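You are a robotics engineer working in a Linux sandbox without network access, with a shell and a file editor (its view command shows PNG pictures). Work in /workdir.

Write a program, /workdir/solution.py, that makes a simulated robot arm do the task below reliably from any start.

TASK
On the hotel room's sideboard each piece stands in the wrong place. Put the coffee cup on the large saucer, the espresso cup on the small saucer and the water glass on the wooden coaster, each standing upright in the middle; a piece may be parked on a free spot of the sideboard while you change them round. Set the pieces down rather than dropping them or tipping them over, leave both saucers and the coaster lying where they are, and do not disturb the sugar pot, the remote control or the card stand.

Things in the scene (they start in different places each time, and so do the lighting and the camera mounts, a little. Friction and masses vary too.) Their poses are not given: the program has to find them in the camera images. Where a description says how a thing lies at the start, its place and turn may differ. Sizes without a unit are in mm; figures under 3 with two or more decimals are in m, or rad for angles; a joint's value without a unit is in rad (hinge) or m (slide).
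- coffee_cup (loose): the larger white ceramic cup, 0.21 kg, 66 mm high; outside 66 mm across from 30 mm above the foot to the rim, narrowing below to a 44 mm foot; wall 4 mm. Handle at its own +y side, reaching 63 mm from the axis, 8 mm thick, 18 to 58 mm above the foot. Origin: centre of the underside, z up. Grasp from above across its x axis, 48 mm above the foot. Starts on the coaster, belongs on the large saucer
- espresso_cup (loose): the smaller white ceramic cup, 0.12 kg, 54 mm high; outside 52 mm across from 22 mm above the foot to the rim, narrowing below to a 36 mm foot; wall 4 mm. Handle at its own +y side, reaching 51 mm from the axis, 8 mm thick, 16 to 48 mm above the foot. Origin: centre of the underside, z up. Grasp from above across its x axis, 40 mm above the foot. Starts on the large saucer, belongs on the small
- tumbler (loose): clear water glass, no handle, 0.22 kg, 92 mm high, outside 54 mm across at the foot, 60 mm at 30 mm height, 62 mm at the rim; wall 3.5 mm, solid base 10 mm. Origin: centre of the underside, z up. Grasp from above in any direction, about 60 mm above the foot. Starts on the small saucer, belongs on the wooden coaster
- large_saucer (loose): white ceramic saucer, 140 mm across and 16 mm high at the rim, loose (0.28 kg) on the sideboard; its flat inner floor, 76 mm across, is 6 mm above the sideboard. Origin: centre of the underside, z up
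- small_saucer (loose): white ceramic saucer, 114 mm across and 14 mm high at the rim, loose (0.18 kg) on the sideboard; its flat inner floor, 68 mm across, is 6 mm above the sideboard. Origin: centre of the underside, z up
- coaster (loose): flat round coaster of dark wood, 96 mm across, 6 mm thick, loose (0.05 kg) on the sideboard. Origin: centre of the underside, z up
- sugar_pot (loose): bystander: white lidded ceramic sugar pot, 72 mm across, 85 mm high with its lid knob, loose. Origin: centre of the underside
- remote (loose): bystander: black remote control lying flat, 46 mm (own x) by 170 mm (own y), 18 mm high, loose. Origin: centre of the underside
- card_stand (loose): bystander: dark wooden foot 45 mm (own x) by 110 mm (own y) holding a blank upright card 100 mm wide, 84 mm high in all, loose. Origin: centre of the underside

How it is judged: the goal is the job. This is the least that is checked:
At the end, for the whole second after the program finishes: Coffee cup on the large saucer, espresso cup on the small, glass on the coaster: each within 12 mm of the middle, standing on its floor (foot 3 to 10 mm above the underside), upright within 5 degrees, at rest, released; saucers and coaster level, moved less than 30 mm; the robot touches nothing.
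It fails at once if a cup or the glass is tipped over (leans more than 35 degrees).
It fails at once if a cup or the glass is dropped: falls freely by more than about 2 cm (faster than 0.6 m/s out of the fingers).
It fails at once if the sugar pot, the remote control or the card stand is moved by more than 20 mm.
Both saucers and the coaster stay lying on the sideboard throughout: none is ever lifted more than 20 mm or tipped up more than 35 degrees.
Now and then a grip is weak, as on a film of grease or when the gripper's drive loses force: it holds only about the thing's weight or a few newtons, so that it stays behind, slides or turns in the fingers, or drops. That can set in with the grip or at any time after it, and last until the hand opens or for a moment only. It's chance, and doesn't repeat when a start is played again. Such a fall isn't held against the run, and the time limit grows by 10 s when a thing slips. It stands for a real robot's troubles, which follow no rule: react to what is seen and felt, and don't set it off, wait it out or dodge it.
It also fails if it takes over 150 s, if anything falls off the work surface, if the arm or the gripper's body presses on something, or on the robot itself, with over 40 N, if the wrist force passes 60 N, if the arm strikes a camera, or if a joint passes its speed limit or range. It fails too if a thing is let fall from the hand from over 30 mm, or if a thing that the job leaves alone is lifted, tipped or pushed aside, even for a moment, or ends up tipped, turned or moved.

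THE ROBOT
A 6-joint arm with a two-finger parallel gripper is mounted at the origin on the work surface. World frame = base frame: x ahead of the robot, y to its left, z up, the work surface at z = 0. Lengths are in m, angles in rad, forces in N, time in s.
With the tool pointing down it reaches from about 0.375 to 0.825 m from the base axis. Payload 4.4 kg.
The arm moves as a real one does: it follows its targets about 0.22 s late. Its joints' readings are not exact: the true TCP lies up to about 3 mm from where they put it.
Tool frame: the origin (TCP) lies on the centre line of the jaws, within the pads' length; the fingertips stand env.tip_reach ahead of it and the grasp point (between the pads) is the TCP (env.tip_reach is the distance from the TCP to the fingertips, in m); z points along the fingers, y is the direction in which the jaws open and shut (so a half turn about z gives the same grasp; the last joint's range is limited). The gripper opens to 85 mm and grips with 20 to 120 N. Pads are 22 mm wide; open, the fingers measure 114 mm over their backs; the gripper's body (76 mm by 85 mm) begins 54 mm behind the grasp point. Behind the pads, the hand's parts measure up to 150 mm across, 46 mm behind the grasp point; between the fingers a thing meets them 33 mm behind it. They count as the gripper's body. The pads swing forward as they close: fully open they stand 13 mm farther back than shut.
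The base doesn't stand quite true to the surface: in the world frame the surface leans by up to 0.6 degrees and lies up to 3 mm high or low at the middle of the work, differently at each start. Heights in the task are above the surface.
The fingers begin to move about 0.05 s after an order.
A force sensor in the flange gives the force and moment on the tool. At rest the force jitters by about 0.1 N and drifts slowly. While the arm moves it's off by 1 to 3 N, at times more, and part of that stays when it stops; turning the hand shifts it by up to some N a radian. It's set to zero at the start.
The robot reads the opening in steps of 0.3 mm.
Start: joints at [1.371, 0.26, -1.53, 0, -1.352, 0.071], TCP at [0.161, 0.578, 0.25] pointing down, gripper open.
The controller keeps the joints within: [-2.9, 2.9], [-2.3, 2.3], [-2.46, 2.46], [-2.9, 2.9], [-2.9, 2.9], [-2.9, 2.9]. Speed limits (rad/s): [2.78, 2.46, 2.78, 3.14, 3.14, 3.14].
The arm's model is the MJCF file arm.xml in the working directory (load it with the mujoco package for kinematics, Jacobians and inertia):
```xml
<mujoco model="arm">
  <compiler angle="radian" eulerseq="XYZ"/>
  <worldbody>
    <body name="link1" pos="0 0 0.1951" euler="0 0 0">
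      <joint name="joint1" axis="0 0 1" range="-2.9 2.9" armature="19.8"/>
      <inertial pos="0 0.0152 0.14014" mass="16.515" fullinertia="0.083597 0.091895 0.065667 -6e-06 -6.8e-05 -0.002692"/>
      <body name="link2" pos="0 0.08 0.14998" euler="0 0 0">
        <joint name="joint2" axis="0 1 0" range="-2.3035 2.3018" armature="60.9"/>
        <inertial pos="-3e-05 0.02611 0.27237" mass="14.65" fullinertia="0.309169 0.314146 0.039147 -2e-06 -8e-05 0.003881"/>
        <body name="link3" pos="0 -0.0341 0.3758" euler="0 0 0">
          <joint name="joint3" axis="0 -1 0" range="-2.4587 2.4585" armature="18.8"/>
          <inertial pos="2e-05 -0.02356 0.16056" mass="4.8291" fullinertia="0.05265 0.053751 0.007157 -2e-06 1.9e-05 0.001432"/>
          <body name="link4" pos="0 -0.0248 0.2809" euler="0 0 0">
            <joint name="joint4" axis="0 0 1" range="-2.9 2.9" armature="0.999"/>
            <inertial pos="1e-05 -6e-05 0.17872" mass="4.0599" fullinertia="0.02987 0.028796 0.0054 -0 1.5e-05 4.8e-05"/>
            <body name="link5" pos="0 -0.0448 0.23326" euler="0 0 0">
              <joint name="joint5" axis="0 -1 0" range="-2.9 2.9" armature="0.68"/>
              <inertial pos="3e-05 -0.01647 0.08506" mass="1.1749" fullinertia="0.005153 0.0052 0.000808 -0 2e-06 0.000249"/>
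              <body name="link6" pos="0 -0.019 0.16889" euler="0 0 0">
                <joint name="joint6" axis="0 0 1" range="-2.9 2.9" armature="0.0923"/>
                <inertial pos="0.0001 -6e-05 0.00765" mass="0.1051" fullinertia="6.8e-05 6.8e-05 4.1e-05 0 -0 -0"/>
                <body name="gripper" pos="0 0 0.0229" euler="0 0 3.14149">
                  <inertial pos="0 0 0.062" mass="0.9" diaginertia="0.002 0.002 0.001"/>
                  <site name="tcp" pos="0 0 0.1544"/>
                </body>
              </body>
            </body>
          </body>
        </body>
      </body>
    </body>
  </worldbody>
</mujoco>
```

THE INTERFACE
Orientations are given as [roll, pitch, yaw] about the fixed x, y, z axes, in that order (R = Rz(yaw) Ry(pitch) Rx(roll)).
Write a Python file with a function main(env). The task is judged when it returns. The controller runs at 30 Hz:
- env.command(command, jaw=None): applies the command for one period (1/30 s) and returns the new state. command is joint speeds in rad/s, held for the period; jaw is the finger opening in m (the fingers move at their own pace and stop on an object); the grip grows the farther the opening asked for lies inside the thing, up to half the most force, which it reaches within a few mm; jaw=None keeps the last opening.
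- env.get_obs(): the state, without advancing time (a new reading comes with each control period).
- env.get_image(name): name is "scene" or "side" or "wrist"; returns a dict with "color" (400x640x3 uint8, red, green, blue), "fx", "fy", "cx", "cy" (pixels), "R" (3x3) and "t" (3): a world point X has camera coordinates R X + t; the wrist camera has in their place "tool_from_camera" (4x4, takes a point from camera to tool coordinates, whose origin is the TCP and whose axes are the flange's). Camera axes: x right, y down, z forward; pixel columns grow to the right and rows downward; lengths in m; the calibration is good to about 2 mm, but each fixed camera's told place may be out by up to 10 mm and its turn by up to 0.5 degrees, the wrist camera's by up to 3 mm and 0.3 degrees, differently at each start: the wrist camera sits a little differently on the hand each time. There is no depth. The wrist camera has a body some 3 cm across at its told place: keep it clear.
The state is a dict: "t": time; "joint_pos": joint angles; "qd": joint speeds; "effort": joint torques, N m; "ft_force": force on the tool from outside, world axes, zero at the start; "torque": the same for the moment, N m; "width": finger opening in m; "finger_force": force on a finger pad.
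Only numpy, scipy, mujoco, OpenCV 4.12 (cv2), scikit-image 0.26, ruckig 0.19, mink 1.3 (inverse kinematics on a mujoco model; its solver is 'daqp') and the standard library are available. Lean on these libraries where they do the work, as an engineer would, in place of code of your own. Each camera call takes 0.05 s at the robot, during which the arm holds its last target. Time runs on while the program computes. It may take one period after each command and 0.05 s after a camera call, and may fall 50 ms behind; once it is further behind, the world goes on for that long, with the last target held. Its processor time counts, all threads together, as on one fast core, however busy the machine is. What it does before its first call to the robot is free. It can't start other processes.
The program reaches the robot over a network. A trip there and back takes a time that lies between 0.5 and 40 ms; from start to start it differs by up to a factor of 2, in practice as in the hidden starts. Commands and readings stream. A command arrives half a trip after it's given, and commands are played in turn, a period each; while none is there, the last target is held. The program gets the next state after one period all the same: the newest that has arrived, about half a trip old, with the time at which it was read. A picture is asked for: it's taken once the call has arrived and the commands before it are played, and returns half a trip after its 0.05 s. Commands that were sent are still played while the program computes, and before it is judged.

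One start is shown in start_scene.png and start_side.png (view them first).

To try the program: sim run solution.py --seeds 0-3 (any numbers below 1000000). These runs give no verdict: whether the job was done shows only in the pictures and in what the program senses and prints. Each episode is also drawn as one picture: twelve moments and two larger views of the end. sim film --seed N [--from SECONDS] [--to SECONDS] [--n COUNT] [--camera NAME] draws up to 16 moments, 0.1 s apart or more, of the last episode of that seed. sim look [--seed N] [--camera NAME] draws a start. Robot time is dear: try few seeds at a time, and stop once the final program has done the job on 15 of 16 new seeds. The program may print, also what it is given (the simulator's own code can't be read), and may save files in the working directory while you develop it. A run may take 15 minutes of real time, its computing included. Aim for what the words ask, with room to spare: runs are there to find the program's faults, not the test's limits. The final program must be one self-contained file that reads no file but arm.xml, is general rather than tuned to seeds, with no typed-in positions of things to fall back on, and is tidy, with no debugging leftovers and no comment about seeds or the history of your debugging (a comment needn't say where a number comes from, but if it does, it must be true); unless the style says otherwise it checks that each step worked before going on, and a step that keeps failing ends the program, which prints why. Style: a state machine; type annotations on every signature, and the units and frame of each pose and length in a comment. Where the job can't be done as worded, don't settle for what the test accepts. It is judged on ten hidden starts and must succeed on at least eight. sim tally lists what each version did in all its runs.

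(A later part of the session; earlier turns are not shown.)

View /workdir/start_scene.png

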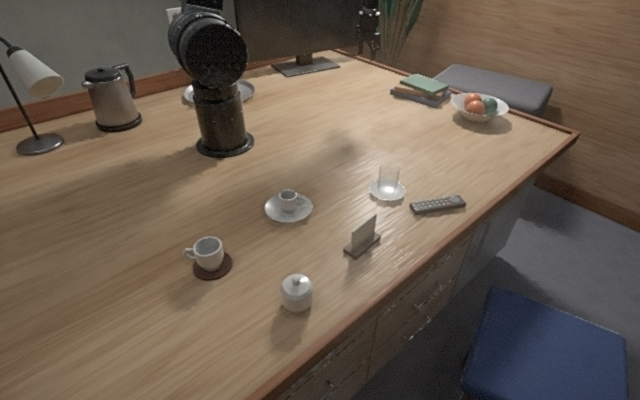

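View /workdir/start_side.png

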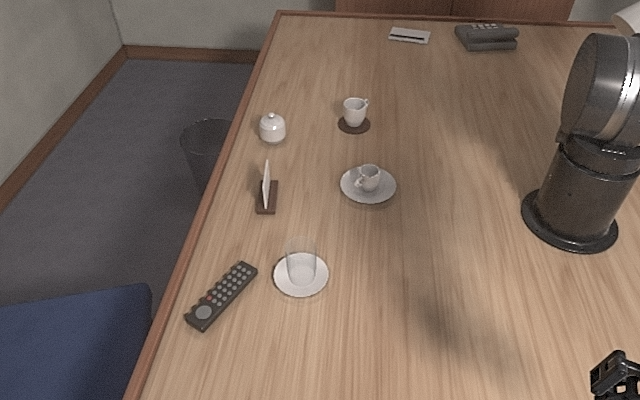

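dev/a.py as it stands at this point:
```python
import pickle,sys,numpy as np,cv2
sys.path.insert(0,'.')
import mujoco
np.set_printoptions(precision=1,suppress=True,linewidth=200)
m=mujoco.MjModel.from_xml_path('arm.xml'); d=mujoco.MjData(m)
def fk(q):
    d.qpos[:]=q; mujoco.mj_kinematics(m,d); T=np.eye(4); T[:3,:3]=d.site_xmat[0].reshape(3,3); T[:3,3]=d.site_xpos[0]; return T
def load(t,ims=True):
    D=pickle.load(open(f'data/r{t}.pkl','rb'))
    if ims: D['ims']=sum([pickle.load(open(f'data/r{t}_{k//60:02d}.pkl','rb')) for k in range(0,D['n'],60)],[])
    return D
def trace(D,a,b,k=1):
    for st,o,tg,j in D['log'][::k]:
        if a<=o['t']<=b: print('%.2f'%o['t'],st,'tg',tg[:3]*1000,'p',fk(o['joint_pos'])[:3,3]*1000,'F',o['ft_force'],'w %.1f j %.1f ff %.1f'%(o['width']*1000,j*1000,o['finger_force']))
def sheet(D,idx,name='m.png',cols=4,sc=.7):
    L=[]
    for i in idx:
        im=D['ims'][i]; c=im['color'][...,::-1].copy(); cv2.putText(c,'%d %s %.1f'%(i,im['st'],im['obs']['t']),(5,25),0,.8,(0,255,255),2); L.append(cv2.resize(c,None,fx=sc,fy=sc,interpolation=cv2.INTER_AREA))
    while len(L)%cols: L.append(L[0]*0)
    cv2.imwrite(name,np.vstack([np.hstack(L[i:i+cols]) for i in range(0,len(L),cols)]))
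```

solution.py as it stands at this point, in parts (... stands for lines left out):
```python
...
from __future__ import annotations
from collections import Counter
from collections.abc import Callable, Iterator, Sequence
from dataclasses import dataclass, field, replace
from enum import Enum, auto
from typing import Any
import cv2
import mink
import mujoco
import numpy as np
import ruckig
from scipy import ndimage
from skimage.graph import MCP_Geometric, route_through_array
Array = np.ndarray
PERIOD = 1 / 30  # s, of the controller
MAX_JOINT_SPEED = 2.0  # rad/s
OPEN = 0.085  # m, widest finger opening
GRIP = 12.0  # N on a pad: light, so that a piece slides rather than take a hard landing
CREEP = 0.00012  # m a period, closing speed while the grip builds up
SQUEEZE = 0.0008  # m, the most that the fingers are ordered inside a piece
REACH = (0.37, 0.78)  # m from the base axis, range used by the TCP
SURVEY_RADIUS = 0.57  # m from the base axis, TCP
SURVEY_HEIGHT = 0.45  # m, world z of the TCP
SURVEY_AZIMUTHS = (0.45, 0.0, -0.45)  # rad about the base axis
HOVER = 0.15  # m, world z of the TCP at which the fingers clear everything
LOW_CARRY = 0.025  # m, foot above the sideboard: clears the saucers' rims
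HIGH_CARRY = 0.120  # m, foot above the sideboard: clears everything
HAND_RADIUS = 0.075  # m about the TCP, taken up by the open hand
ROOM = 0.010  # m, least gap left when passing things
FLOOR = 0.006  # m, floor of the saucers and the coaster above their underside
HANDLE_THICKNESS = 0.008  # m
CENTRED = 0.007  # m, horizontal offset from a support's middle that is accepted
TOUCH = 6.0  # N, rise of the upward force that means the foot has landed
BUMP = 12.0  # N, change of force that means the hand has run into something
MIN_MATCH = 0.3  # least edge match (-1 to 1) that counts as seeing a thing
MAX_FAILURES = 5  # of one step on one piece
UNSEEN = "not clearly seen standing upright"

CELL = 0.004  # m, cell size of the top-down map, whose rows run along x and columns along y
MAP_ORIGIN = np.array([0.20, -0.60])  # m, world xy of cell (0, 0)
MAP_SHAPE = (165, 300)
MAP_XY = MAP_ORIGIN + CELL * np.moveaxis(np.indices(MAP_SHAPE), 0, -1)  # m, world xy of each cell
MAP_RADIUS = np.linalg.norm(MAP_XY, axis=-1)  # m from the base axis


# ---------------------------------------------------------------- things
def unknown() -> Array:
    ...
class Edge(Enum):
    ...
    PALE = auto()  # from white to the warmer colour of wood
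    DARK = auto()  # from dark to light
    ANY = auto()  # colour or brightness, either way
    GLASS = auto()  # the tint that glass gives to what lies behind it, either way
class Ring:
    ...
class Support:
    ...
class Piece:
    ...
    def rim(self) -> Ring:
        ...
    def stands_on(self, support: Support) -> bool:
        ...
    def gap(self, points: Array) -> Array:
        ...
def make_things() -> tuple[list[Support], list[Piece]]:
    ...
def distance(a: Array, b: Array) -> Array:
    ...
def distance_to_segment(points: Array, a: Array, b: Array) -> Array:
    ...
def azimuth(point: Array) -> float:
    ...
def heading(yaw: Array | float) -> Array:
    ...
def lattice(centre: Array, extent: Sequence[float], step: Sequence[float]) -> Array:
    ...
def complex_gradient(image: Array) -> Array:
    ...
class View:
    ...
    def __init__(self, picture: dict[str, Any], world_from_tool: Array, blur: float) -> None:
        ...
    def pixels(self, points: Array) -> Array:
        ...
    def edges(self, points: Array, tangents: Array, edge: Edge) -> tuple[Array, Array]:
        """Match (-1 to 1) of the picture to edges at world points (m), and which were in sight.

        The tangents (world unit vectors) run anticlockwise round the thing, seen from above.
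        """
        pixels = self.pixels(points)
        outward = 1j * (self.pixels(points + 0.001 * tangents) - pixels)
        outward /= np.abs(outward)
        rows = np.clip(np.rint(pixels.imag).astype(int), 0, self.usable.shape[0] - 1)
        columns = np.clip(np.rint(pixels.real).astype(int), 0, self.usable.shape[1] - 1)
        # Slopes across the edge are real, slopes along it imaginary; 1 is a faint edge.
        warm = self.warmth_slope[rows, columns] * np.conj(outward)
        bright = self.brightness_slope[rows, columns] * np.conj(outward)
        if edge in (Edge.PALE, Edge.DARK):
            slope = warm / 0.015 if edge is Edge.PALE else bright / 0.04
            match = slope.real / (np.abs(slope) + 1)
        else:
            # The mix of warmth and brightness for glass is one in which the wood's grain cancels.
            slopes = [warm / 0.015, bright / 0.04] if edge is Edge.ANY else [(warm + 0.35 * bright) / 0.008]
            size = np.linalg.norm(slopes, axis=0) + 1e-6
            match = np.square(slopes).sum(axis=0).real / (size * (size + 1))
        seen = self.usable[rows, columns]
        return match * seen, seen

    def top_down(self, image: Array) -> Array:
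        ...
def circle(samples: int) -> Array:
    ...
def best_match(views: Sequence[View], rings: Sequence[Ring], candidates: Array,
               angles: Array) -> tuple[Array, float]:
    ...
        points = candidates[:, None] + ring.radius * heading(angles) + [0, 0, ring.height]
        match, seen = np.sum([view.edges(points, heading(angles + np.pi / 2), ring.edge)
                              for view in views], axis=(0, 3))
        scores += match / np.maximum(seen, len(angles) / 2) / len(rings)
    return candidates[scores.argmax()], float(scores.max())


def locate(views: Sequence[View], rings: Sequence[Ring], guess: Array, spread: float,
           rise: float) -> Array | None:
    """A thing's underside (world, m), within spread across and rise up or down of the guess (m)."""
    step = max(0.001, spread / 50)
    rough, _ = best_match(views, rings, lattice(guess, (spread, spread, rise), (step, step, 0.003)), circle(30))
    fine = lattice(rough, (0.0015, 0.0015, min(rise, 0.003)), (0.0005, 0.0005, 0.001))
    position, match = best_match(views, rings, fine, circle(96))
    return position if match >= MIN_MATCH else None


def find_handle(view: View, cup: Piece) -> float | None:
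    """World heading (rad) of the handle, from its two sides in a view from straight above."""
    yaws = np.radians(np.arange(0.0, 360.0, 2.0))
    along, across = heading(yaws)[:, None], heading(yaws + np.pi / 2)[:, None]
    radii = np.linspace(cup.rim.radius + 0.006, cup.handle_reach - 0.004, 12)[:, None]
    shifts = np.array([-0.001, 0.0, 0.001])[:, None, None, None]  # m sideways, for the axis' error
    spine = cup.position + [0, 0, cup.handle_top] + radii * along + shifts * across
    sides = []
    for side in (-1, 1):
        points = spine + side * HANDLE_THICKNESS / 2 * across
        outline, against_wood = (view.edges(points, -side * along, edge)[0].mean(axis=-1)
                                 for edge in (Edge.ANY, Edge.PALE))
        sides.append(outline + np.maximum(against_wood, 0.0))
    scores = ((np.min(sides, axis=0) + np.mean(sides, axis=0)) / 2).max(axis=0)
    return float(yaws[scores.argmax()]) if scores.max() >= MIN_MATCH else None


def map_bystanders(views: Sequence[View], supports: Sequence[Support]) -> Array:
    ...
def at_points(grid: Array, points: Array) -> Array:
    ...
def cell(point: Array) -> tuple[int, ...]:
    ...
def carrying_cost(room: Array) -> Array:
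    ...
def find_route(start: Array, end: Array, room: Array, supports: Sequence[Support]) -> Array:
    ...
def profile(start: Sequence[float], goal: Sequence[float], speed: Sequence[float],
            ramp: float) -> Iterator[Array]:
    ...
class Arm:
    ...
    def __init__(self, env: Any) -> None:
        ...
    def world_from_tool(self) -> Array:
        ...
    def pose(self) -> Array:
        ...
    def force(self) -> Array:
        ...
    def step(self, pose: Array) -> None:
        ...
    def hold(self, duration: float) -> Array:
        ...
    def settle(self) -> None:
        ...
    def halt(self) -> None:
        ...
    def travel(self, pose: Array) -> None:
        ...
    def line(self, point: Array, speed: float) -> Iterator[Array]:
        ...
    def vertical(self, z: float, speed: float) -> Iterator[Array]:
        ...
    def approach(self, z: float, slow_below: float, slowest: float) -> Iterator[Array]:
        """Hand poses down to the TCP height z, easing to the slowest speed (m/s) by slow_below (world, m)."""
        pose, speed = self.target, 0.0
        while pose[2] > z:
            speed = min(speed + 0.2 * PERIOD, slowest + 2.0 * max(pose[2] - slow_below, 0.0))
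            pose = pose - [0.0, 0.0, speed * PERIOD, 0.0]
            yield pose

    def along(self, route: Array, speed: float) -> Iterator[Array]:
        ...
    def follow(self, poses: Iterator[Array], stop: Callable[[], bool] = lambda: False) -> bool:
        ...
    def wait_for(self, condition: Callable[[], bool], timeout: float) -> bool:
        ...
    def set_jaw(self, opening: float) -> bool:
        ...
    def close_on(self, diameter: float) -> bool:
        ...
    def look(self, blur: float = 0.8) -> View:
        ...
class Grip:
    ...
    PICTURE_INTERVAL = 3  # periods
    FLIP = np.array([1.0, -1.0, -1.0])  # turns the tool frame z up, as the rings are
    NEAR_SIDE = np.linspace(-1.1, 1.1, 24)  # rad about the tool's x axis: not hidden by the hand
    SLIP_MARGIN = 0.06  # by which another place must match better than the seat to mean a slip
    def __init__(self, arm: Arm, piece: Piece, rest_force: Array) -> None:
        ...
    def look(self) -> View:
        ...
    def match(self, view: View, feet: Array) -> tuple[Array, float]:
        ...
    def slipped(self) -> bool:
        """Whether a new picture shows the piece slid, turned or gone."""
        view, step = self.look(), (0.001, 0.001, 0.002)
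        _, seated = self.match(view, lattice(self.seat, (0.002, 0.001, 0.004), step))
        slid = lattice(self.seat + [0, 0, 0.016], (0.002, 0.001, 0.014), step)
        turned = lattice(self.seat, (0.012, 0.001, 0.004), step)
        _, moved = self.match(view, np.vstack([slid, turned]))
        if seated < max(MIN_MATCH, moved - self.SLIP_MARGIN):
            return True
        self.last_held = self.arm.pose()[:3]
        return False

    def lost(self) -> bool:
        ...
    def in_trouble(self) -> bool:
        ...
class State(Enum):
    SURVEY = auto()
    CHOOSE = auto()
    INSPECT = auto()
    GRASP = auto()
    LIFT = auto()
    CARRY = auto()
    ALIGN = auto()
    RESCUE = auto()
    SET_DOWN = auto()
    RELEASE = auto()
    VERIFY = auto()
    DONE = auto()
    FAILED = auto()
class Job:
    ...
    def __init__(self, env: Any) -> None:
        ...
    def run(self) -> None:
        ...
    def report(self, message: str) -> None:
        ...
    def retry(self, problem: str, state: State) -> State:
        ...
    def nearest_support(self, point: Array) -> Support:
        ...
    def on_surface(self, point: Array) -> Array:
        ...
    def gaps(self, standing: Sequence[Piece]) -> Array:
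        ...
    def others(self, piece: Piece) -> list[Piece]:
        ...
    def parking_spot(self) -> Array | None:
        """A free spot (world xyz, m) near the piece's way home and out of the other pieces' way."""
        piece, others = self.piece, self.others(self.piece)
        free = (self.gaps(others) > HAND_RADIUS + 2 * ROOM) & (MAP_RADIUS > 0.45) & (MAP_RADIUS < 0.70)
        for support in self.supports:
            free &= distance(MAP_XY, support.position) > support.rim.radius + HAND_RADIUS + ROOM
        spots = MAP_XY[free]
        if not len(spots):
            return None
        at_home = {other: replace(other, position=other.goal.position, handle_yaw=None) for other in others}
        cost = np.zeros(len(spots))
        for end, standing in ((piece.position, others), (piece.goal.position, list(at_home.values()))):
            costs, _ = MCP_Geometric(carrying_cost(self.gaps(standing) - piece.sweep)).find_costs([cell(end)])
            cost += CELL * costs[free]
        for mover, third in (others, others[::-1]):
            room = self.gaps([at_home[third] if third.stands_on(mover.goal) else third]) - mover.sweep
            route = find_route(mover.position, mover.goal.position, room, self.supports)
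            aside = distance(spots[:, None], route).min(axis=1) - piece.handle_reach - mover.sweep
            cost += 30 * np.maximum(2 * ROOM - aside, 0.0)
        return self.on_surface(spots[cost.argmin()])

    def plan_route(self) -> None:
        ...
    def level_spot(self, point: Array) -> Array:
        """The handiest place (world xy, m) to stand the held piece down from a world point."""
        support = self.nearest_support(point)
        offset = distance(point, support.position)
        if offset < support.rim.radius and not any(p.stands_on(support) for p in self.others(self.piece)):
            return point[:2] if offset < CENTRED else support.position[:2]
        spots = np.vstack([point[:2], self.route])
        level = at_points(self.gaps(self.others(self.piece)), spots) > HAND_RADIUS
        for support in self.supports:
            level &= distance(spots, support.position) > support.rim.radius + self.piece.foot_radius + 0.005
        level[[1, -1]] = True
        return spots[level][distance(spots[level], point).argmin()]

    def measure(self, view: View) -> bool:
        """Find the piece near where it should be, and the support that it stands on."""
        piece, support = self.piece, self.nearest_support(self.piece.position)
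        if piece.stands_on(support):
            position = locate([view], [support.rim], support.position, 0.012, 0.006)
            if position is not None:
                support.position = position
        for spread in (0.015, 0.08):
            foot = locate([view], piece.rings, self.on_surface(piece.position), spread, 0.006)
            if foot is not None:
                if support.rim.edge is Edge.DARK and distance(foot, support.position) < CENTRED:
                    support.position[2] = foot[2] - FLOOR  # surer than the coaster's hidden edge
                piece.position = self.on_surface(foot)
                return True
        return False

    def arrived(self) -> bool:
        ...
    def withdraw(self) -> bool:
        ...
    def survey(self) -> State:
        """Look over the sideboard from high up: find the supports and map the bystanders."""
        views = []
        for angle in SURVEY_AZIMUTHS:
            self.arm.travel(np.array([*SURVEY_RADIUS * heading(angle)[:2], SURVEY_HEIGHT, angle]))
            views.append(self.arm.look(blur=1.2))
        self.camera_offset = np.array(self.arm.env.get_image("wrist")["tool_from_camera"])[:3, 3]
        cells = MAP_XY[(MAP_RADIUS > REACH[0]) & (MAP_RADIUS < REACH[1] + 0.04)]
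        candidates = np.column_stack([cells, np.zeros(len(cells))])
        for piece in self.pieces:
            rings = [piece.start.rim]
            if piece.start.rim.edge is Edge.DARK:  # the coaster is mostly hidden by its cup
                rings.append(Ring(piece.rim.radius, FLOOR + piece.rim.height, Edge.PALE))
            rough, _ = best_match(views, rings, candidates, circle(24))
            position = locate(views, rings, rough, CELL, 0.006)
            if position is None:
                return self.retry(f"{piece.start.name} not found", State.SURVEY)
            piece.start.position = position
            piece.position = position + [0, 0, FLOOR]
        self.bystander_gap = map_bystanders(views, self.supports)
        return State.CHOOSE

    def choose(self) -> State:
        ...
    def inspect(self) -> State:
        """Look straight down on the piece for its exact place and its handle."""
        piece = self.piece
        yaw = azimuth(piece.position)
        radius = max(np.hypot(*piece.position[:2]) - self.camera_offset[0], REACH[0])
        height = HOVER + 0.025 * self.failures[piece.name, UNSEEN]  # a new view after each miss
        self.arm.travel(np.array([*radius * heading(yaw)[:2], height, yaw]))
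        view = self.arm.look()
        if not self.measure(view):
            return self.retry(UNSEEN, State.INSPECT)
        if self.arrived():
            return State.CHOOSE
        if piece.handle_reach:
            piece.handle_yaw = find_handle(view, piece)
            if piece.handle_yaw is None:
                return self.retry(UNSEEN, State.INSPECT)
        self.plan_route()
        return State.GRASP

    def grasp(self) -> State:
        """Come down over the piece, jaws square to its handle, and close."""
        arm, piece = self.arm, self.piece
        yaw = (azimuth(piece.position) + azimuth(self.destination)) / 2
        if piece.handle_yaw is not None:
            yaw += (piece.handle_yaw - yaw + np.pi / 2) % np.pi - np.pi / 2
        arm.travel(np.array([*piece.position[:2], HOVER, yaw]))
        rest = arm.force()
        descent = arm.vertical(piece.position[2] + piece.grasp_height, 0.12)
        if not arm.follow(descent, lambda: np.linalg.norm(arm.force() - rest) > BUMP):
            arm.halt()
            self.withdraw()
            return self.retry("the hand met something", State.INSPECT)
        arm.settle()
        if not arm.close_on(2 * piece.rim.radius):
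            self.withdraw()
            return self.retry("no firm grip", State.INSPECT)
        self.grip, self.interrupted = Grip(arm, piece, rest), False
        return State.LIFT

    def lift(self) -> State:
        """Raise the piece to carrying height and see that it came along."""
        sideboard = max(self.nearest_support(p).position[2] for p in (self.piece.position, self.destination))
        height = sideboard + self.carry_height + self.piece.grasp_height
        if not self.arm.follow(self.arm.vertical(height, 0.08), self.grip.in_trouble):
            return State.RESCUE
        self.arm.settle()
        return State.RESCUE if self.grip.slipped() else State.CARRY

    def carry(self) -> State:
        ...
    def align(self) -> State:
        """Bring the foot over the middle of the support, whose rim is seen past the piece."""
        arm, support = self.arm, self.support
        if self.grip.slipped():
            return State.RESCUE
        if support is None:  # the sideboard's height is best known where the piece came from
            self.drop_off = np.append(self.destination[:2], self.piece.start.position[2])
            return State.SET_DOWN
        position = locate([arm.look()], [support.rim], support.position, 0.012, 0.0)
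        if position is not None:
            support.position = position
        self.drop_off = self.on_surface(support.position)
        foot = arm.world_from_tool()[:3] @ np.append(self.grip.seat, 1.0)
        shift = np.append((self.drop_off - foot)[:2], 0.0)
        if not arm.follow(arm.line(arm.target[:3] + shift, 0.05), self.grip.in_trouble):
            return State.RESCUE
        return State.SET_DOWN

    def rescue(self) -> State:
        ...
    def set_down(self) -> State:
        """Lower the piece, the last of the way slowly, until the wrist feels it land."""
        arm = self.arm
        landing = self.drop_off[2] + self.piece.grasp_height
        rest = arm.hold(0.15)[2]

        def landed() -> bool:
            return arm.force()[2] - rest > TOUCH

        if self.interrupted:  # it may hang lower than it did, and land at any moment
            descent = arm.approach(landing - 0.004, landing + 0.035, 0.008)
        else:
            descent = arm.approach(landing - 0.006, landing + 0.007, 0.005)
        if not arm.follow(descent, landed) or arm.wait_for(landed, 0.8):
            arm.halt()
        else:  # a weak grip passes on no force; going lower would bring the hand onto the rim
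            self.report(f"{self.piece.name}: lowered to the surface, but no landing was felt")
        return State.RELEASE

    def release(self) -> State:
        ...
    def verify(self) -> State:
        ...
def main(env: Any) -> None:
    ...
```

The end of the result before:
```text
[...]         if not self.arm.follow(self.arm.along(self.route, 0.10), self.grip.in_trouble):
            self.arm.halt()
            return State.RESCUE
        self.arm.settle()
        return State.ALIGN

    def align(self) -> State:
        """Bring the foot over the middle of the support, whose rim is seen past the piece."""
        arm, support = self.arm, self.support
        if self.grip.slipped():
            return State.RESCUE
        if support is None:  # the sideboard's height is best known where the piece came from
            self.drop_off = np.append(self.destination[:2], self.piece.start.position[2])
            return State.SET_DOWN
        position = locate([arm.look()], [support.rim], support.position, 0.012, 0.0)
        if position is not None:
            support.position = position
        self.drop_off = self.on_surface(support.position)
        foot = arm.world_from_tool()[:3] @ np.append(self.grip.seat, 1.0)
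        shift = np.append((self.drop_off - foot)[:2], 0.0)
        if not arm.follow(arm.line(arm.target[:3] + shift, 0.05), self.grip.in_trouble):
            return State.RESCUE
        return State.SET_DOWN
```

```bash
cd /workdir; python - <<'E'
s=open('solution.py').read()
def rep(a,b,n=1):
    global s
    assert s.count(a)==n,(a,s.count(a)); s=s.replace(a,b)
def between(a,b,new):
    global s
    i=s.index(a); j=s.index(b,i); s=s[:i]+new+s[j:]
rep('''MIN_MATCH = 0.3  # least edge match (-1 to 1) that counts as seeing a thing
''','''MIN_MATCH = 0.3  # least edge match (-1 to 1) that counts as seeing a thing
GOOD_MATCH = 0.5  # edge match above which there is no need to search farther
NEAR = 0.015  # m, how far across a thing is first looked for
FAR = 0.080  # m, how far across a piece is looked for after that
HEIGHT_DOUBT = 0.006  # m, how far up or down a surface may be from where it is thought to be
''')
between("def locate(","def find_handle",'''def locate(views: Sequence[View], rings: Sequence[Ring], guess: Array, spread: float,
           rise: float = HEIGHT_DOUBT, least_match: float = MIN_MATCH) -> Array | None:
    """A thing's underside (world, m), within spread across and rise up or down of the guess (m)."""
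    step = max(0.001, spread / 50)  # m
    coarse = lattice(guess, (spread, spread, rise), (step, step, 0.003))
    rough, _ = best_match(views, rings, coarse, circle(30))
    fine = lattice(rough, (0.0015, 0.0015, min(rise, 0.003)), (0.0005, 0.0005, 0.001))
    position, match = best_match(views, rings, fine, circle(96))
    return position if match >= least_match else None


''')
rep("support.position, 0.012, 0.006)","support.position, NEAR)")
rep("support.position, 0.012, 0.0)","support.position, NEAR, rise=0.0)")
rep("rough, CELL, 0.006)","rough, CELL)")
rep('''        for spread in (0.015, 0.08):
            foot = locate([view], piece.rings, self.on_surface(piece.position), spread, 0.006)
''','''        for spread, least in ((NEAR, GOOD_MATCH), (FAR, MIN_MATCH)):
            foot = locate([view], piece.rings, self.on_surface(piece.position), spread, least_match=least)
''')
rep('''                return self.retry(f"{piece.start.name} not found", State.SURVEY)''','''                self.piece = piece
                return self.retry(f"not found on the {piece.start.name}", State.SURVEY)''')
rep("landing = self.drop_off[2] + self.piece.grasp_height\n","landing = self.drop_off[2] + self.piece.grasp_height  # m, world z of the TCP\n")
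rep("arm.approach(landing - 0.006, landing + 0.007, 0.005)","arm.approach(landing - HEIGHT_DOUBT, landing + HEIGHT_DOUBT, 0.005)")
rep('''        """Hand poses down to the TCP height z, easing to the slowest speed (m/s) by slow_below (world, m)."""''','''        """Hand poses down to z, at the slowest speed (m/s) below slow_below (world z of the TCP, m)."""''')
rep("        height = sideboard + self.carry_height + self.piece.grasp_height\n","        height = sideboard + self.carry_height + self.piece.grasp_height  # m, world z of the TCP\n")
rep("        foot = arm.world_from_tool()[:3] @ np.append(self.grip.seat, 1.0)\n        shift = np.append((self.drop_off - foot)[:2], 0.0)\n","        foot = arm.world_from_tool()[:3] @ np.append(self.grip.seat, 1.0)  # m, world xyz\n        shift = np.append((self.drop_off - foot)[:2], 0.0)  # m, world axes\n")
rep('''        height = HOVER + 0.025 * self.failures[piece.name, UNSEEN]  # a new view after each miss
''','''        height = HOVER + 0.025 * self.failures[piece.name, UNSEEN]  # m, world z: higher after each miss
''')
rep("self.camera_offset[0], REACH[0])\n","self.camera_offset[0], REACH[0])  # m from the base axis\n")
rep("        yaw = (azimuth(piece.position) + azimuth(self.destination)) / 2\n","        yaw = (azimuth(piece.position) + azimuth(self.destination)) / 2  # rad, world: last joint mid-range\n")
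rep('''        view, step = self.look(), (0.001, 0.001, 0.002)
''','''        view, step = self.look(), (0.001, 0.001, 0.002)  # m along the tool's axes, as are the extents
''')
rep("        free = (self.gaps(others) > HAND_RADIUS + 2 * ROOM) & (MAP_RADIUS > 0.45) & (MAP_RADIUS < 0.70)\n","        free = self.gaps(others) > HAND_RADIUS + 2 * ROOM\n        free &= (MAP_RADIUS > PARKING_REACH[0]) & (MAP_RADIUS < PARKING_REACH[1])\n")
rep("SURVEY_RADIUS = 0.57","PARKING_REACH = (0.45, 0.70)  # m from the base axis, range of parking spots\nSURVEY_RADIUS = 0.57")
rep("        level[[1, -1]] = True\n","        level[[1, -1]] = True  # the route's ends\n")
rep('''            slopes = [warm / 0.015, bright / 0.04] if edge is Edge.ANY else [(warm + 0.35 * bright) / 0.008]
''','''            tint = (warm + 0.35 * bright) / 0.008
            slopes = [tint] if edge is Edge.GLASS else [warm / 0.015, bright / 0.04]
''')
rep("            # The mix of warmth and brightness for glass is one in which the wood's grain cancels.\n","            # In this mix of warmth and brightness the wood's grain cancels and glass shows.\n")
open('solution.py','w').write(s)
E
awk 'length>110{print FNR": "length}' solution.py; sed -n '62,385p' solution.py
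python - <<'E'
import sys; sys.path[:0]=['.','dev']
from a import *
from solution import *
sup,pcs=make_things(); PC={p.name:p for p in pcs}
for im in load(339587)['ims']:
    if im['st'] in('inspect','verify'):
        T=fk(im['obs']['joint_pos']); v=View(im,T,.8); p=PC[im['piece']]
        g=(T@im['tool_from_camera'] if im['st']=='inspect' else T)[:3,3]*[1,1,0]+[0,0,.004]
        f=locate([v],p.rings,g,.04); C=lattice(f,(.08,.08,.006),(.0016,.0016,.003)); C=C[distance(C,f)>.012]
        print(im['st'],p.name,'%.2f far second %.2f'%(best_match([v],p.rings,f[None],circle(96))[1],best_match([v],p.rings,C,circle(30))[1]))
E
```

```text
MAP_RADIUS = np.linalg.norm(MAP_XY, axis=-1)  # m from the base axis


# ---------------------------------------------------------------- things

def unknown() -> Array:
    """A position that has not been seen yet."""
    return np.full(3, np.nan)


class Edge(Enum):
    """What changes across an edge, going outward from the thing."""
    PALE = auto()  # from white to the warmer colour of wood
    DARK = auto()  # from dark to light
    ANY = auto()  # colour or brightness, either way
    GLASS = auto()  # the tint that glass gives to what lies behind it, either way


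@dataclass(frozen=True)
class Ring:
    """A level circular edge about a thing's axis."""
    radius: float  # m
    height: float  # m above the thing's underside
    edge: Edge


@dataclass(eq=False)
class Support:
    """A saucer or the coaster."""
    name: str
    rim: Ring
    position: Array = field(default_factory=unknown)  # m, world xyz of the centre of the underside


@dataclass(eq=False)
class Piece:
    """A cup or the glass."""
    name: str
    rings: tuple[Ring, ...]  # the outside of the rim comes first
    foot_radius: float  # m
    grasp_height: float  # m, TCP above the foot
    sweep: float  # m, radius that it and the fingers take up at the height of the other things
    handle_reach: float  # m from the axis, 0 without a handle
    handle_top: float  # m above the foot
    start: Support
    goal: Support
    position: Array = field(default_factory=unknown)  # m, world xyz of the centre of the foot
    handle_yaw: float | None = None  # rad, world heading of the handle, once it has been seen

    @property
    def rim(self) -> Ring:
        return self.rings[0]

    def stands_on(self, support: Support) -> bool:
        """Whether any of the foot is over the support."""
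        return distance(self.position, support.position) < support.rim.radius + self.foot_radius

    def gap(self, points: Array) -> Array:
        """Horizontal distance (m) from world xy points to the piece, handle included."""
        if self.handle_yaw is None:
            return distance(points, self.position) - max(self.rim.radius, self.handle_reach)
        tip = self.position + self.handle_reach * heading(self.handle_yaw)
        return np.minimum(distance(points, self.position) - self.rim.radius,
                          distance_to_segment(points, self.position, tip) - HANDLE_THICKNESS / 2)


def make_things() -> tuple[list[Support], list[Piece]]:
    """The things' shapes. The grasps are deep, yet keep each rim 11 mm or more from the hand."""
    large = Support("large saucer", Ring(0.070, 0.016, Edge.PALE))
    small = Support("small saucer", Ring(0.057, 0.014, Edge.PALE))
    coaster = Support("coaster", Ring(0.048, 0.006, Edge.DARK))
    espresso = Piece("espresso cup", (Ring(0.026, 0.054, Edge.ANY), Ring(0.022, 0.054, Edge.DARK)),
                     foot_radius=0.018, grasp_height=0.034, sweep=0.065, handle_reach=0.051,
                     handle_top=0.048, start=large, goal=small)
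    coffee = Piece("coffee cup", (Ring(0.033, 0.066, Edge.ANY), Ring(0.029, 0.066, Edge.DARK)),
                   foot_radius=0.022, grasp_height=0.045, sweep=0.065, handle_reach=0.063,
                   handle_top=0.058, start=coaster, goal=large)
    glass = Piece("glass", (Ring(0.031, 0.092, Edge.GLASS), Ring(0.027, 0.0, Edge.GLASS)),
                  foot_radius=0.027, grasp_height=0.070, sweep=0.050, handle_reach=0.0,
                  handle_top=0.0, start=small, goal=coaster)
    return [large, small, coaster], [espresso, coffee, glass]


# ---------------------------------------------------------------- geometry

def distance(a: Array, b: Array) -> Array:
    """Horizontal distance (m) between world points or arrays of them."""
    return np.linalg.norm(a[..., :2] - b[..., :2], axis=-1)


def distance_to_segment(points: Array, a: Array, b: Array) -> Array:
    """Horizontal distance (m) from world xy points to the line segment between a and b."""
    span = b[:2] - a[:2]
    share = np.clip((points - a[:2]) @ span / max(span @ span, 1e-12), 0.0, 1.0)
    return distance(points, a[:2] + share[..., None] * span)


def azimuth(point: Array) -> float:
    """Heading (rad) of a world point from the base axis."""
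    return float(np.arctan2(point[1], point[0]))


def heading(yaw: Array | float) -> Array:
    """Level unit vectors (world xyz) with the given headings (rad)."""
    return np.stack([np.cos(yaw), np.sin(yaw), np.zeros_like(yaw)], axis=-1)


def lattice(centre: Array, extent: Sequence[float], step: Sequence[float]) -> Array:
    """N x 3 points filling centre +- extent at the given spacing (all xyz, m)."""
    axes = [c + s * np.arange(-round(e / s), round(e / s) + 1)
            for c, e, s in zip(centre, extent, step)]
    return np.stack(np.meshgrid(*axes, indexing="ij"), axis=-1).reshape(-1, 3)


# ---------------------------------------------------------------- vision

def complex_gradient(image: Array) -> Array:
    """Change per pixel as d/dcolumn + i d/drow."""
    return (cv2.Sobel(image, cv2.CV_32F, 1, 0) + 1j * cv2.Sobel(image, cv2.CV_32F, 0, 1)) / 8


class View:
    """A wrist picture, with its edges and its projection from the world."""

    def __init__(self, picture: dict[str, Any], world_from_tool: Array, blur: float) -> None:
        """world_from_tool is 4 x 4 (m); blur is in pixels."""
        intrinsics = np.array([[picture["fx"], 0, picture["cx"]],
                               [0, picture["fy"], picture["cy"]], [0, 0, 1]])
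        world_from_camera = world_from_tool @ picture["tool_from_camera"]
        self.projection = intrinsics @ np.linalg.inv(world_from_camera)[:3]
        colour = cv2.GaussianBlur(picture["color"].astype(np.float32), (0, 0), blur) + 4
        self.warmth = np.log(colour[..., 0] / colour[..., 2])  # high on wood, lit or shaded
        self.brightness = np.log(cv2.cvtColor(colour, cv2.COLOR_RGB2GRAY))
        self.warmth_slope = complex_gradient(self.warmth)
        self.brightness_slope = complex_gradient(self.brightness)
        self.usable = np.zeros(self.warmth.shape, bool)  # pixels not covered by the open hand
        self.usable[2:290, 2:-2] = True
        self.usable[245:, 180:505] = False
        self.usable[245:335, 270:410] = True

    def pixels(self, points: Array) -> Array:
        """column + i row of world points (m)."""
        projected = points @ self.projection[:, :3].T + self.projection[:, 3]
        return (projected[..., 0] + 1j * projected[..., 1]) / projected[..., 2]

    def edges(self, points: Array, tangents: Array, edge: Edge) -> tuple[Array, Array]:
        """Match (-1 to 1) of the picture to edges at world points (m), and which were in sight.

        The tangents (world unit vectors) run anticlockwise round the thing, seen from above.
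        """
        pixels = self.pixels(points)
        outward = 1j * (self.pixels(points + 0.001 * tangents) - pixels)
        outward /= np.abs(outward)
        rows = np.clip(np.rint(pixels.imag).astype(int), 0, self.usable.shape[0] - 1)
        columns = np.clip(np.rint(pixels.real).astype(int), 0, self.usable.shape[1] - 1)
        # Slopes across the edge are real, slopes along it imaginary; 1 is a faint edge.
        warm = self.warmth_slope[rows, columns] * np.conj(outward)
        bright = self.brightness_slope[rows, columns] * np.conj(outward)
        if edge in (Edge.PALE, Edge.DARK):
            slope = warm / 0.015 if edge is Edge.PALE else bright / 0.04
            match = slope.real / (np.abs(slope) + 1)
        else:
            # In this mix of warmth and brightness the wood's grain cancels and glass shows.
            tint = (warm + 0.35 * bright) / 0.008
            slopes = [tint] if edge is Edge.GLASS else [warm / 0.015, bright / 0.04]
            size = np.linalg.norm(slopes, axis=0) + 1e-6
            match = np.square(slopes).sum(axis=0).real / (size * (size + 1))
        seen = self.usable[rows, columns]
        return match * seen, seen

    def top_down(self, image: Array) -> Array:
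        """A picture-sized image resampled onto the map's cells, on the plane z = 0."""
        world_from_cell = np.array([[0, CELL, MAP_ORIGIN[0]], [CELL, 0, MAP_ORIGIN[1]],
                                    [0, 0, 0], [0, 0, 1]])
        return cv2.warpPerspective(image.astype(np.float32), self.projection @ world_from_cell,
                                   MAP_SHAPE[::-1], flags=cv2.WARP_INVERSE_MAP | cv2.INTER_LINEAR)


def circle(samples: int) -> Array:
    """Headings (rad) evenly spread all round."""
    return np.linspace(0, 2 * np.pi, samples, endpoint=False)


def best_match(views: Sequence[View], rings: Sequence[Ring], candidates: Array,
               angles: Array) -> tuple[Array, float]:
    """Of the candidate undersides (N x 3, world, m), the one that fits best, and its edge match.

    The rings are compared with the pictures at the given headings (rad).
    """
    scores = np.zeros(len(candidates))
    for ring in rings:
        points = candidates[:, None] + ring.radius * heading(angles) + [0, 0, ring.height]
        match, seen = np.sum([view.edges(points, heading(angles + np.pi / 2), ring.edge)
                              for view in views], axis=(0, 3))
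        scores += match / np.maximum(seen, len(angles) / 2) / len(rings)
    return candidates[scores.argmax()], float(scores.max())


def locate(views: Sequence[View], rings: Sequence[Ring], guess: Array, spread: float,
           rise: float = HEIGHT_DOUBT, least_match: float = MIN_MATCH) -> Array | None:
    """A thing's underside (world, m), within spread across and rise up or down of the guess (m)."""
    step = max(0.001, spread / 50)  # m
    coarse = lattice(guess, (spread, spread, rise), (step, step, 0.003))
    rough, _ = best_match(views, rings, coarse, circle(30))
    fine = lattice(rough, (0.0015, 0.0015, min(rise, 0.003)), (0.0005, 0.0005, 0.001))
    position, match = best_match(views, rings, fine, circle(96))
    return position if match >= least_match else None


def find_handle(view: View, cup: Piece) -> float | None:
    """World heading (rad) of the handle, from its two sides in a view from straight above."""
    yaws = np.radians(np.arange(0.0, 360.0, 2.0))
    along, across = heading(yaws)[:, None], heading(yaws + np.pi / 2)[:, None]
    radii = np.linspace(cup.rim.radius + 0.006, cup.handle_reach - 0.004, 12)[:, None]
    shifts = np.array([-0.001, 0.0, 0.001])[:, None, None, None]  # m sideways, for the axis' error
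    spine = cup.position + [0, 0, cup.handle_top] + radii * along + shifts * across
    sides = []
    for side in (-1, 1):
        points = spine + side * HANDLE_THICKNESS / 2 * across
        outline, against_wood = (view.edges(points, -side * along, edge)[0].mean(axis=-1)
                                 for edge in (Edge.ANY, Edge.PALE))
        sides.append(outline + np.maximum(against_wood, 0.0))
    scores = ((np.min(sides, axis=0) + np.mean(sides, axis=0)) / 2).max(axis=0)
    return float(yaws[scores.argmax()]) if scores.max() >= MIN_MATCH else None


def map_bystanders(views: Sequence[View], supports: Sequence[Support]) -> Array:
    """For each map cell, the distance (m) to the nearest bystander or unseen place."""
    sightings, covered = np.zeros(MAP_SHAPE), np.zeros(MAP_SHAPE)
    for view in views:
        seen = view.top_down(view.usable) > 0.99
        warmth, brightness = view.top_down(view.warmth), view.top_down(view.brightness)
        pale = warmth < 0.55 * np.median(warmth[seen])
        dark = brightness < np.median(brightness[seen]) + np.log(0.55)
        sightings += seen
        covered += seen & (pale | dark)
    occupied = (covered > 0.6 * sightings) & (sightings > 0)
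    near_support = np.zeros(MAP_SHAPE, bool)
    for support in supports:
        gap = distance(MAP_XY, support.position) - support.rim.radius
        occupied &= gap > 0.01
        near_support |= gap < 0.04
    # What lies mostly beside a support is the outline or shadow of the piece standing on it.
    labels, count = ndimage.label(ndimage.binary_opening(ndimage.binary_closing(occupied)))
    blobs = np.arange(1, count + 1)
    bystanders = np.isin(labels, blobs[ndimage.mean(near_support, labels, blobs) < 0.6])
    return CELL * ndimage.distance_transform_edt(~bystanders & (sightings > 0))


# ---------------------------------------------------------------- routes

def at_points(grid: Array, points: Array) -> Array:
    """A map's values at world xy points (N x 2, m)."""
    return ndimage.map_coordinates(grid, ((points - MAP_ORIGIN) / CELL).T, order=1, mode="nearest")


def cell(point: Array) -> tuple[int, ...]:
    """Row and column of the map cell under a world point (m)."""
    return tuple(np.rint((point[:2] - MAP_ORIGIN) / CELL).astype(int))


def carrying_cost(room: Array) -> Array:
    """Cost of passing each map cell, from the gap (m) left round a piece that is carried there."""
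    cost = 1 + 10 * np.exp(-np.maximum(room, -0.03) / 0.012) + 100 * (room < ROOM + CELL)
    return cost + 1e4 * ((MAP_RADIUS < REACH[0]) | (MAP_RADIUS > REACH[1]))


def find_route(start: Array, end: Array, room: Array, supports: Sequence[Support]) -> Array:
    """A smooth way (N x 2, world xy, m) between two world points that keeps clear where it can."""
    ends = np.array([start[:2], end[:2]])
    cost = carrying_cost(room)
    for support in supports:
        if distance(ends, support.position).min() > support.rim.radius:
            cost += 10 * (distance(MAP_XY, support.position) < support.rim.radius + 0.04)
    cells, _ = route_through_array(cost, cell(start), cell(end))
    route = np.vstack([ends[0], MAP_ORIGIN + CELL * np.array(cells), ends[1]])
    route = np.pad(route, ((12, 12), (0, 0)), mode="edge")
    return ndimage.gaussian_filter1d(route, 3, axis=0, mode="nearest")


# ---------------------------------------------------------------- arm

def profile(start: Sequence[float], goal: Sequence[float], speed: Sequence[float],
            ramp: float) -> Iterator[Array]:
    """A smooth move from rest to rest, one sample a period; ramp (s) is the time to full speed."""
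    generator = ruckig.Ruckig(len(start), PERIOD)
    request, output = ruckig.InputParameter(len(start)), ruckig.OutputParameter(len(start))
    request.current_position, request.target_position = list(start), list(goal)
    request.max_velocity = list(speed)
    request.max_acceleration = [limit / ramp for limit in speed]
    request.max_jerk = [3 * limit / ramp ** 2 for limit in speed]
    request.synchronization = ruckig.Synchronization.Phase
    result = ruckig.Result.Working
    while result == ruckig.Result.Working:
        result = generator.update(request, output)
        output.pass_to_input(request)
        yield np.array(output.new_position)


class Arm:
    """Moves the hand, always pointing down, and reads its sensors."""

    def __init__(self, env: Any) -> None:
        model = mujoco.MjModel.from_xml_path("arm.xml")
        self.env = env
        self.reading = mink.Configuration(model)
        self.solver = mink.Configuration(model)
        self.task = mink.FrameTask("tcp", "site", position_cost=1.0, orientation_cost=1.0)
        self.state: dict[str, Any] = env.get_obs()
        self.joint_target = np.array(self.state["joint_pos"])  # rad
        self.solver.update(self.joint_target)
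        self.target = self.pose()  # hand pose last ordered
        self.jaw = OPEN  # m, opening last ordered
        self.gripping = False  # whether the fingers tighten until they press with GRIP

    def world_from_tool(self) -> Array:
        """The measured tool frame, 4 x 4 (m)."""
        self.reading.update(np.array(self.state["joint_pos"]))
        return self.reading.get_transform_frame_to_world("tcp", "site").as_matrix()

    def pose(self) -> Array:
        """The measured hand pose."""
        frame = self.world_from_tool()
        return np.append(frame[:3, 3], azimuth(frame[:3, 0]))
inspect espresso cup 0.64 far second 0.21
verify espresso cup 0.59 far second 0.27
inspect espresso cup 0.64 far second 0.30
verify espresso cup 0.79 far second 0.29
inspect coffee cup 0.79 far second 0.31
verify coffee cup 0.75 far second 0.37
inspect coffee cup 0.79 far second 0.32
verify coffee cup 0.60 far second 0.22
inspect glass 0.71 far second 0.25
verify glass 0.67 far second 0.25
inspect glass 0.72 far second 0.28
verify glass 0.59 far second 0.22
inspect glass 0.77 far second 0.27
verify glass 0.68 far second 0.46
inspect espresso cup 0.78 far second 0.23
verify espresso cup 0.67 far second 0.24
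```

```bash
cd /workdir; python - <<'E'
s=open('solution.py').read()
s=s.replace("GOOD_MATCH = 0.5  #","FAIR_MATCH = 0.4  # least edge match in a wide search, where chance matches are more\nGOOD_MATCH = 0.5  #").replace("(FAR, MIN_MATCH)","(FAR, FAIR_MATCH)").replace("where chance matches are more\n","where chance matches are likelier\n")
open('solution.py','w').write(s)
import sys; sys.path.insert(0,'.')
from solution import *
rng=np.random.default_rng(0); bad=0; worst=0
for i in range(40000):
    n=rng.choice([1,3,4]); a=rng.uniform(-1,1,n); d=rng.normal(size=n)*10.**rng.uniform(-17,-.5,n)*(rng.random(n)<.8)
    sp=(1.0,.45,.45,1.8) if n==4 else [rng.choice([.05,.06,.08,.1,.12,.2])]*n
    try: p=list(profile(a,a+d,sp,.35 if n==4 else .25 if n==3 else .4)); worst=max(worst,abs(p[-1]-a-d).max())
    except Exception as e: bad+=1; last=(n,d,str(e)[:100])
print(bad,worst,last if bad else '')
E
sim run solution.py --seeds 100-103
```

```text
0 2.0647646591668844e-15 
seed 100: ran (79.62 s, 1.34 s of it while the program computed)
  peaks (forces smoothed over 0.04 s; joint_speed as a share of its limit): {'wrist_N': 24.73, 'joint_speed': 0.54}
  printed:
     21.8 s  espresso cup is parked
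     44.8 s  coffee cup stands on the large saucer, 0.5 mm from its middle
     62.5 s  glass stands on the coaster, 2.2 mm from its middle
     78.3 s  espresso cup stands on the small saucer, 1.8 mm from its middle
     78.3 s  all three pieces are in place
seed 101: ran (76.93 s, 1.36 s of it while the program computed)
  peaks (forces smoothed over 0.04 s; joint_speed as a share of its limit): {'wrist_N': 24.35, 'joint_speed': 0.56}
  printed:
     23.9 s  espresso cup is parked
     42.4 s  coffee cup stands on the large saucer, 1.8 mm from its middle
     56.8 s  glass stands on the coaster, 0.7 mm from its middle
     75.6 s  espresso cup stands on the small saucer, 3.9 mm from its middle
     75.6 s  all three pieces are in place
seed 102: ran (76.81 s, 1.27 s of it while the program computed)
  peaks (forces smoothed over 0.04 s; joint_speed as a share of its limit): {'wrist_N': 26.09, 'joint_speed': 0.47}
  printed:
     21.1 s  espresso cup is parked
     39.1 s  coffee cup stands on the large saucer, 0.5 mm from its middle
     56.5 s  glass stands on the coaster, 1.1 mm from its middle
     75.5 s  espresso cup stands on the small saucer, 2.1 mm from its middle
     75.5 s  all three pieces are in place
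seed 103: ran (84.08 s, 1.38 s of it while the program computed)
  peaks (forces smoothed over 0.04 s; joint_speed as a share of its limit): {'wrist_N': 21.21, 'joint_speed': 0.63}
  printed:
     23.5 s  espresso cup is parked
     48.0 s  coffee cup stands on the large saucer, 1.0 mm from its middle
     66.5 s  glass stands on the coaster, 0.5 mm from its middle
     82.8 s  espresso cup stands on the small saucer, 2.7 mm from its middle
     82.8 s  all three pieces are in place
seed 100 drawn, picture: /workdir/pics/film_22_100.png
seed 101 drawn, picture: /workdir/pics/film_22_101.png
seed 102 drawn, picture: /workdir/pics/film_22_102.png
seed 103 drawn, picture: /workdir/pics/film_22_103.png
4 run
```

```bash
cd /workdir; cat > dev/ends.py <<'E'
import cv2,numpy as np,sys,glob,os
rows=[]
for s in sys.argv[1:]:
    f=max(glob.glob(f'pics/film_*_{s}.png'),key=os.path.getmtime); im=cv2.imread(f)
    a=cv2.resize(im[0:225,0:300],None,fx=2,fy=2,interpolation=cv2.INTER_CUBIC); b=cv2.resize(im[450:675,900:1200],None,fx=2,fy=2,interpolation=cv2.INTER_CUBIC)
    r=np.hstack([a,b,im[675:1125,600:]])[90:420]; cv2.putText(r,s,(5,30),0,1,(0,255,255),2); rows.append(r)
cv2.imwrite('m.png',np.vstack(rows))
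E
python dev/ends.py 100 101 102 103
```

View /workdir/m.png

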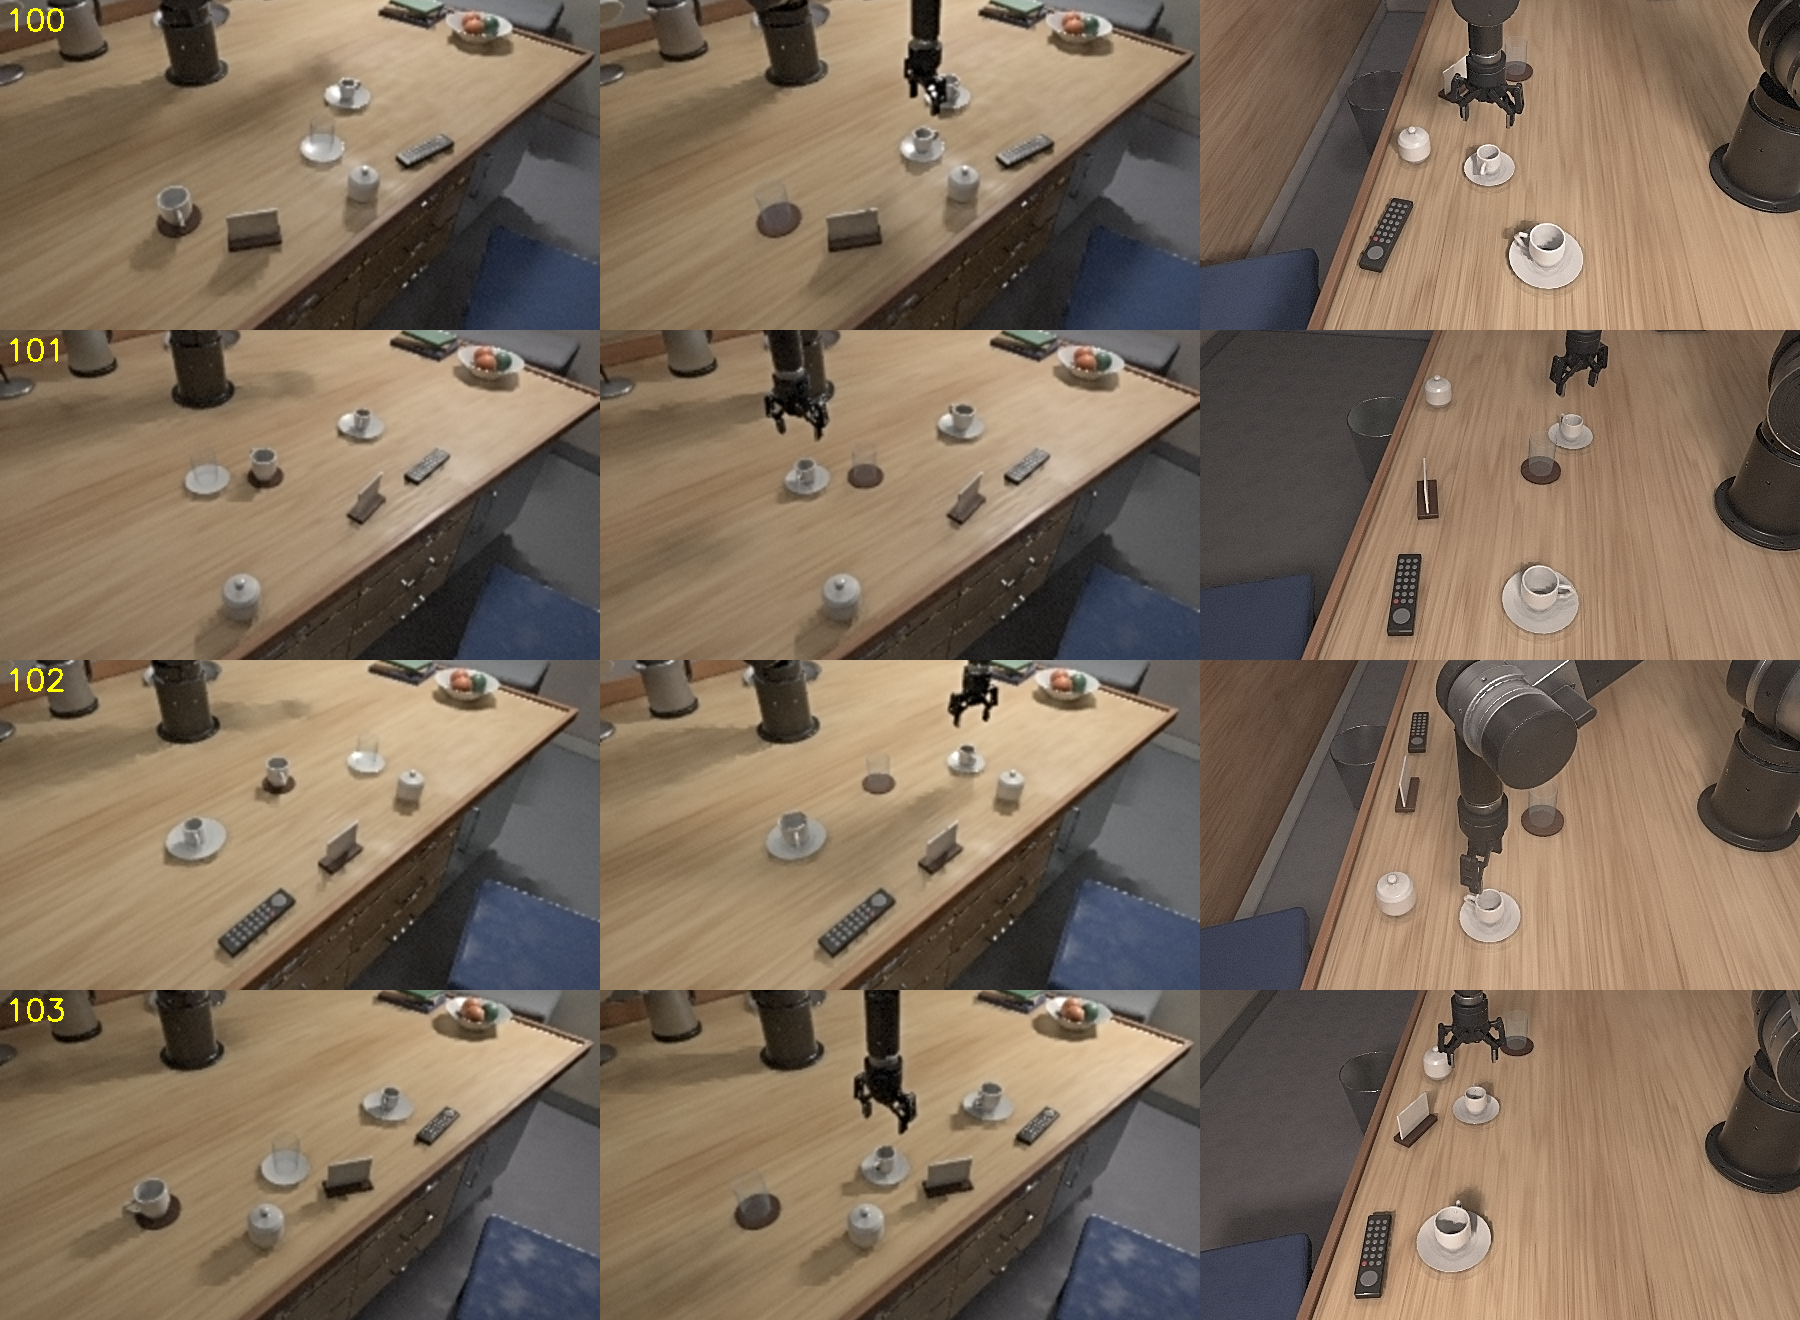

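```bash
cd /workdir; cat > dev/fault2.py <<'E'

_act={}
def _hook(e,jaw):
    t=e.job.arm.state['t']; j=e.job
    if _act:
        if jaw>.08 or t>_act['until']: _act.clear(); e.fake={}; return jaw
        _act['j']+=np.clip((e.o['finger_force']-.2)/25e3*.4,-3e-5,1e-4)
        return _act['j']
    for f in _F:
        if j.piece.name[0]==f[0] and e.st=='carry' and abs(distance(j.arm.pose(),j.supports[f[1]].position)-f[2])<.004:
            _F.remove(f); _act.update(j=jaw+e.o['finger_force']/27e3,until=t+f[3]); e.fake={'finger_force':12.}; print('INJECT',f,'%.2f'%t); return _act['j']
    return jaw
E
cat solution.py dev/rec.py dev/fault2.py > dev/run.py; echo "_F=[('e',0,.048,99),('c',0,.085,99),('g',1,.035,.5)]" >> dev/run.py;  sim run dev/run.py --seeds 9
```

```text
seed 9: ran (32.47 s, 3.71 s of it while the program computed)
  peaks (forces smoothed over 0.04 s; joint_speed as a share of its limit): {'wrist_N': 8.34, 'joint_speed': 0.36}
  printed:
    INJECT ('e', 0, 0.048, 99) 15.43
     21.9 s  espresso cup: lowered to the surface, but no landing was felt
     23.5 s  espresso cup: not clearly seen standing upright (1 of 5)
     25.3 s  espresso cup: not clearly seen standing upright (2 of 5)
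     27.3 s  espresso cup: not clearly seen standing upright (3 of 5)
     29.3 s  espresso cup: not clearly seen standing upright (4 of 5)
     30.6 s  espresso cup: not clearly seen standing upright (5 of 5)
     30.6 s  job not done
    tag 386048 heights [0.025]
seed 9 drawn, picture: /workdir/pics/film_23_9.png
1 run
```

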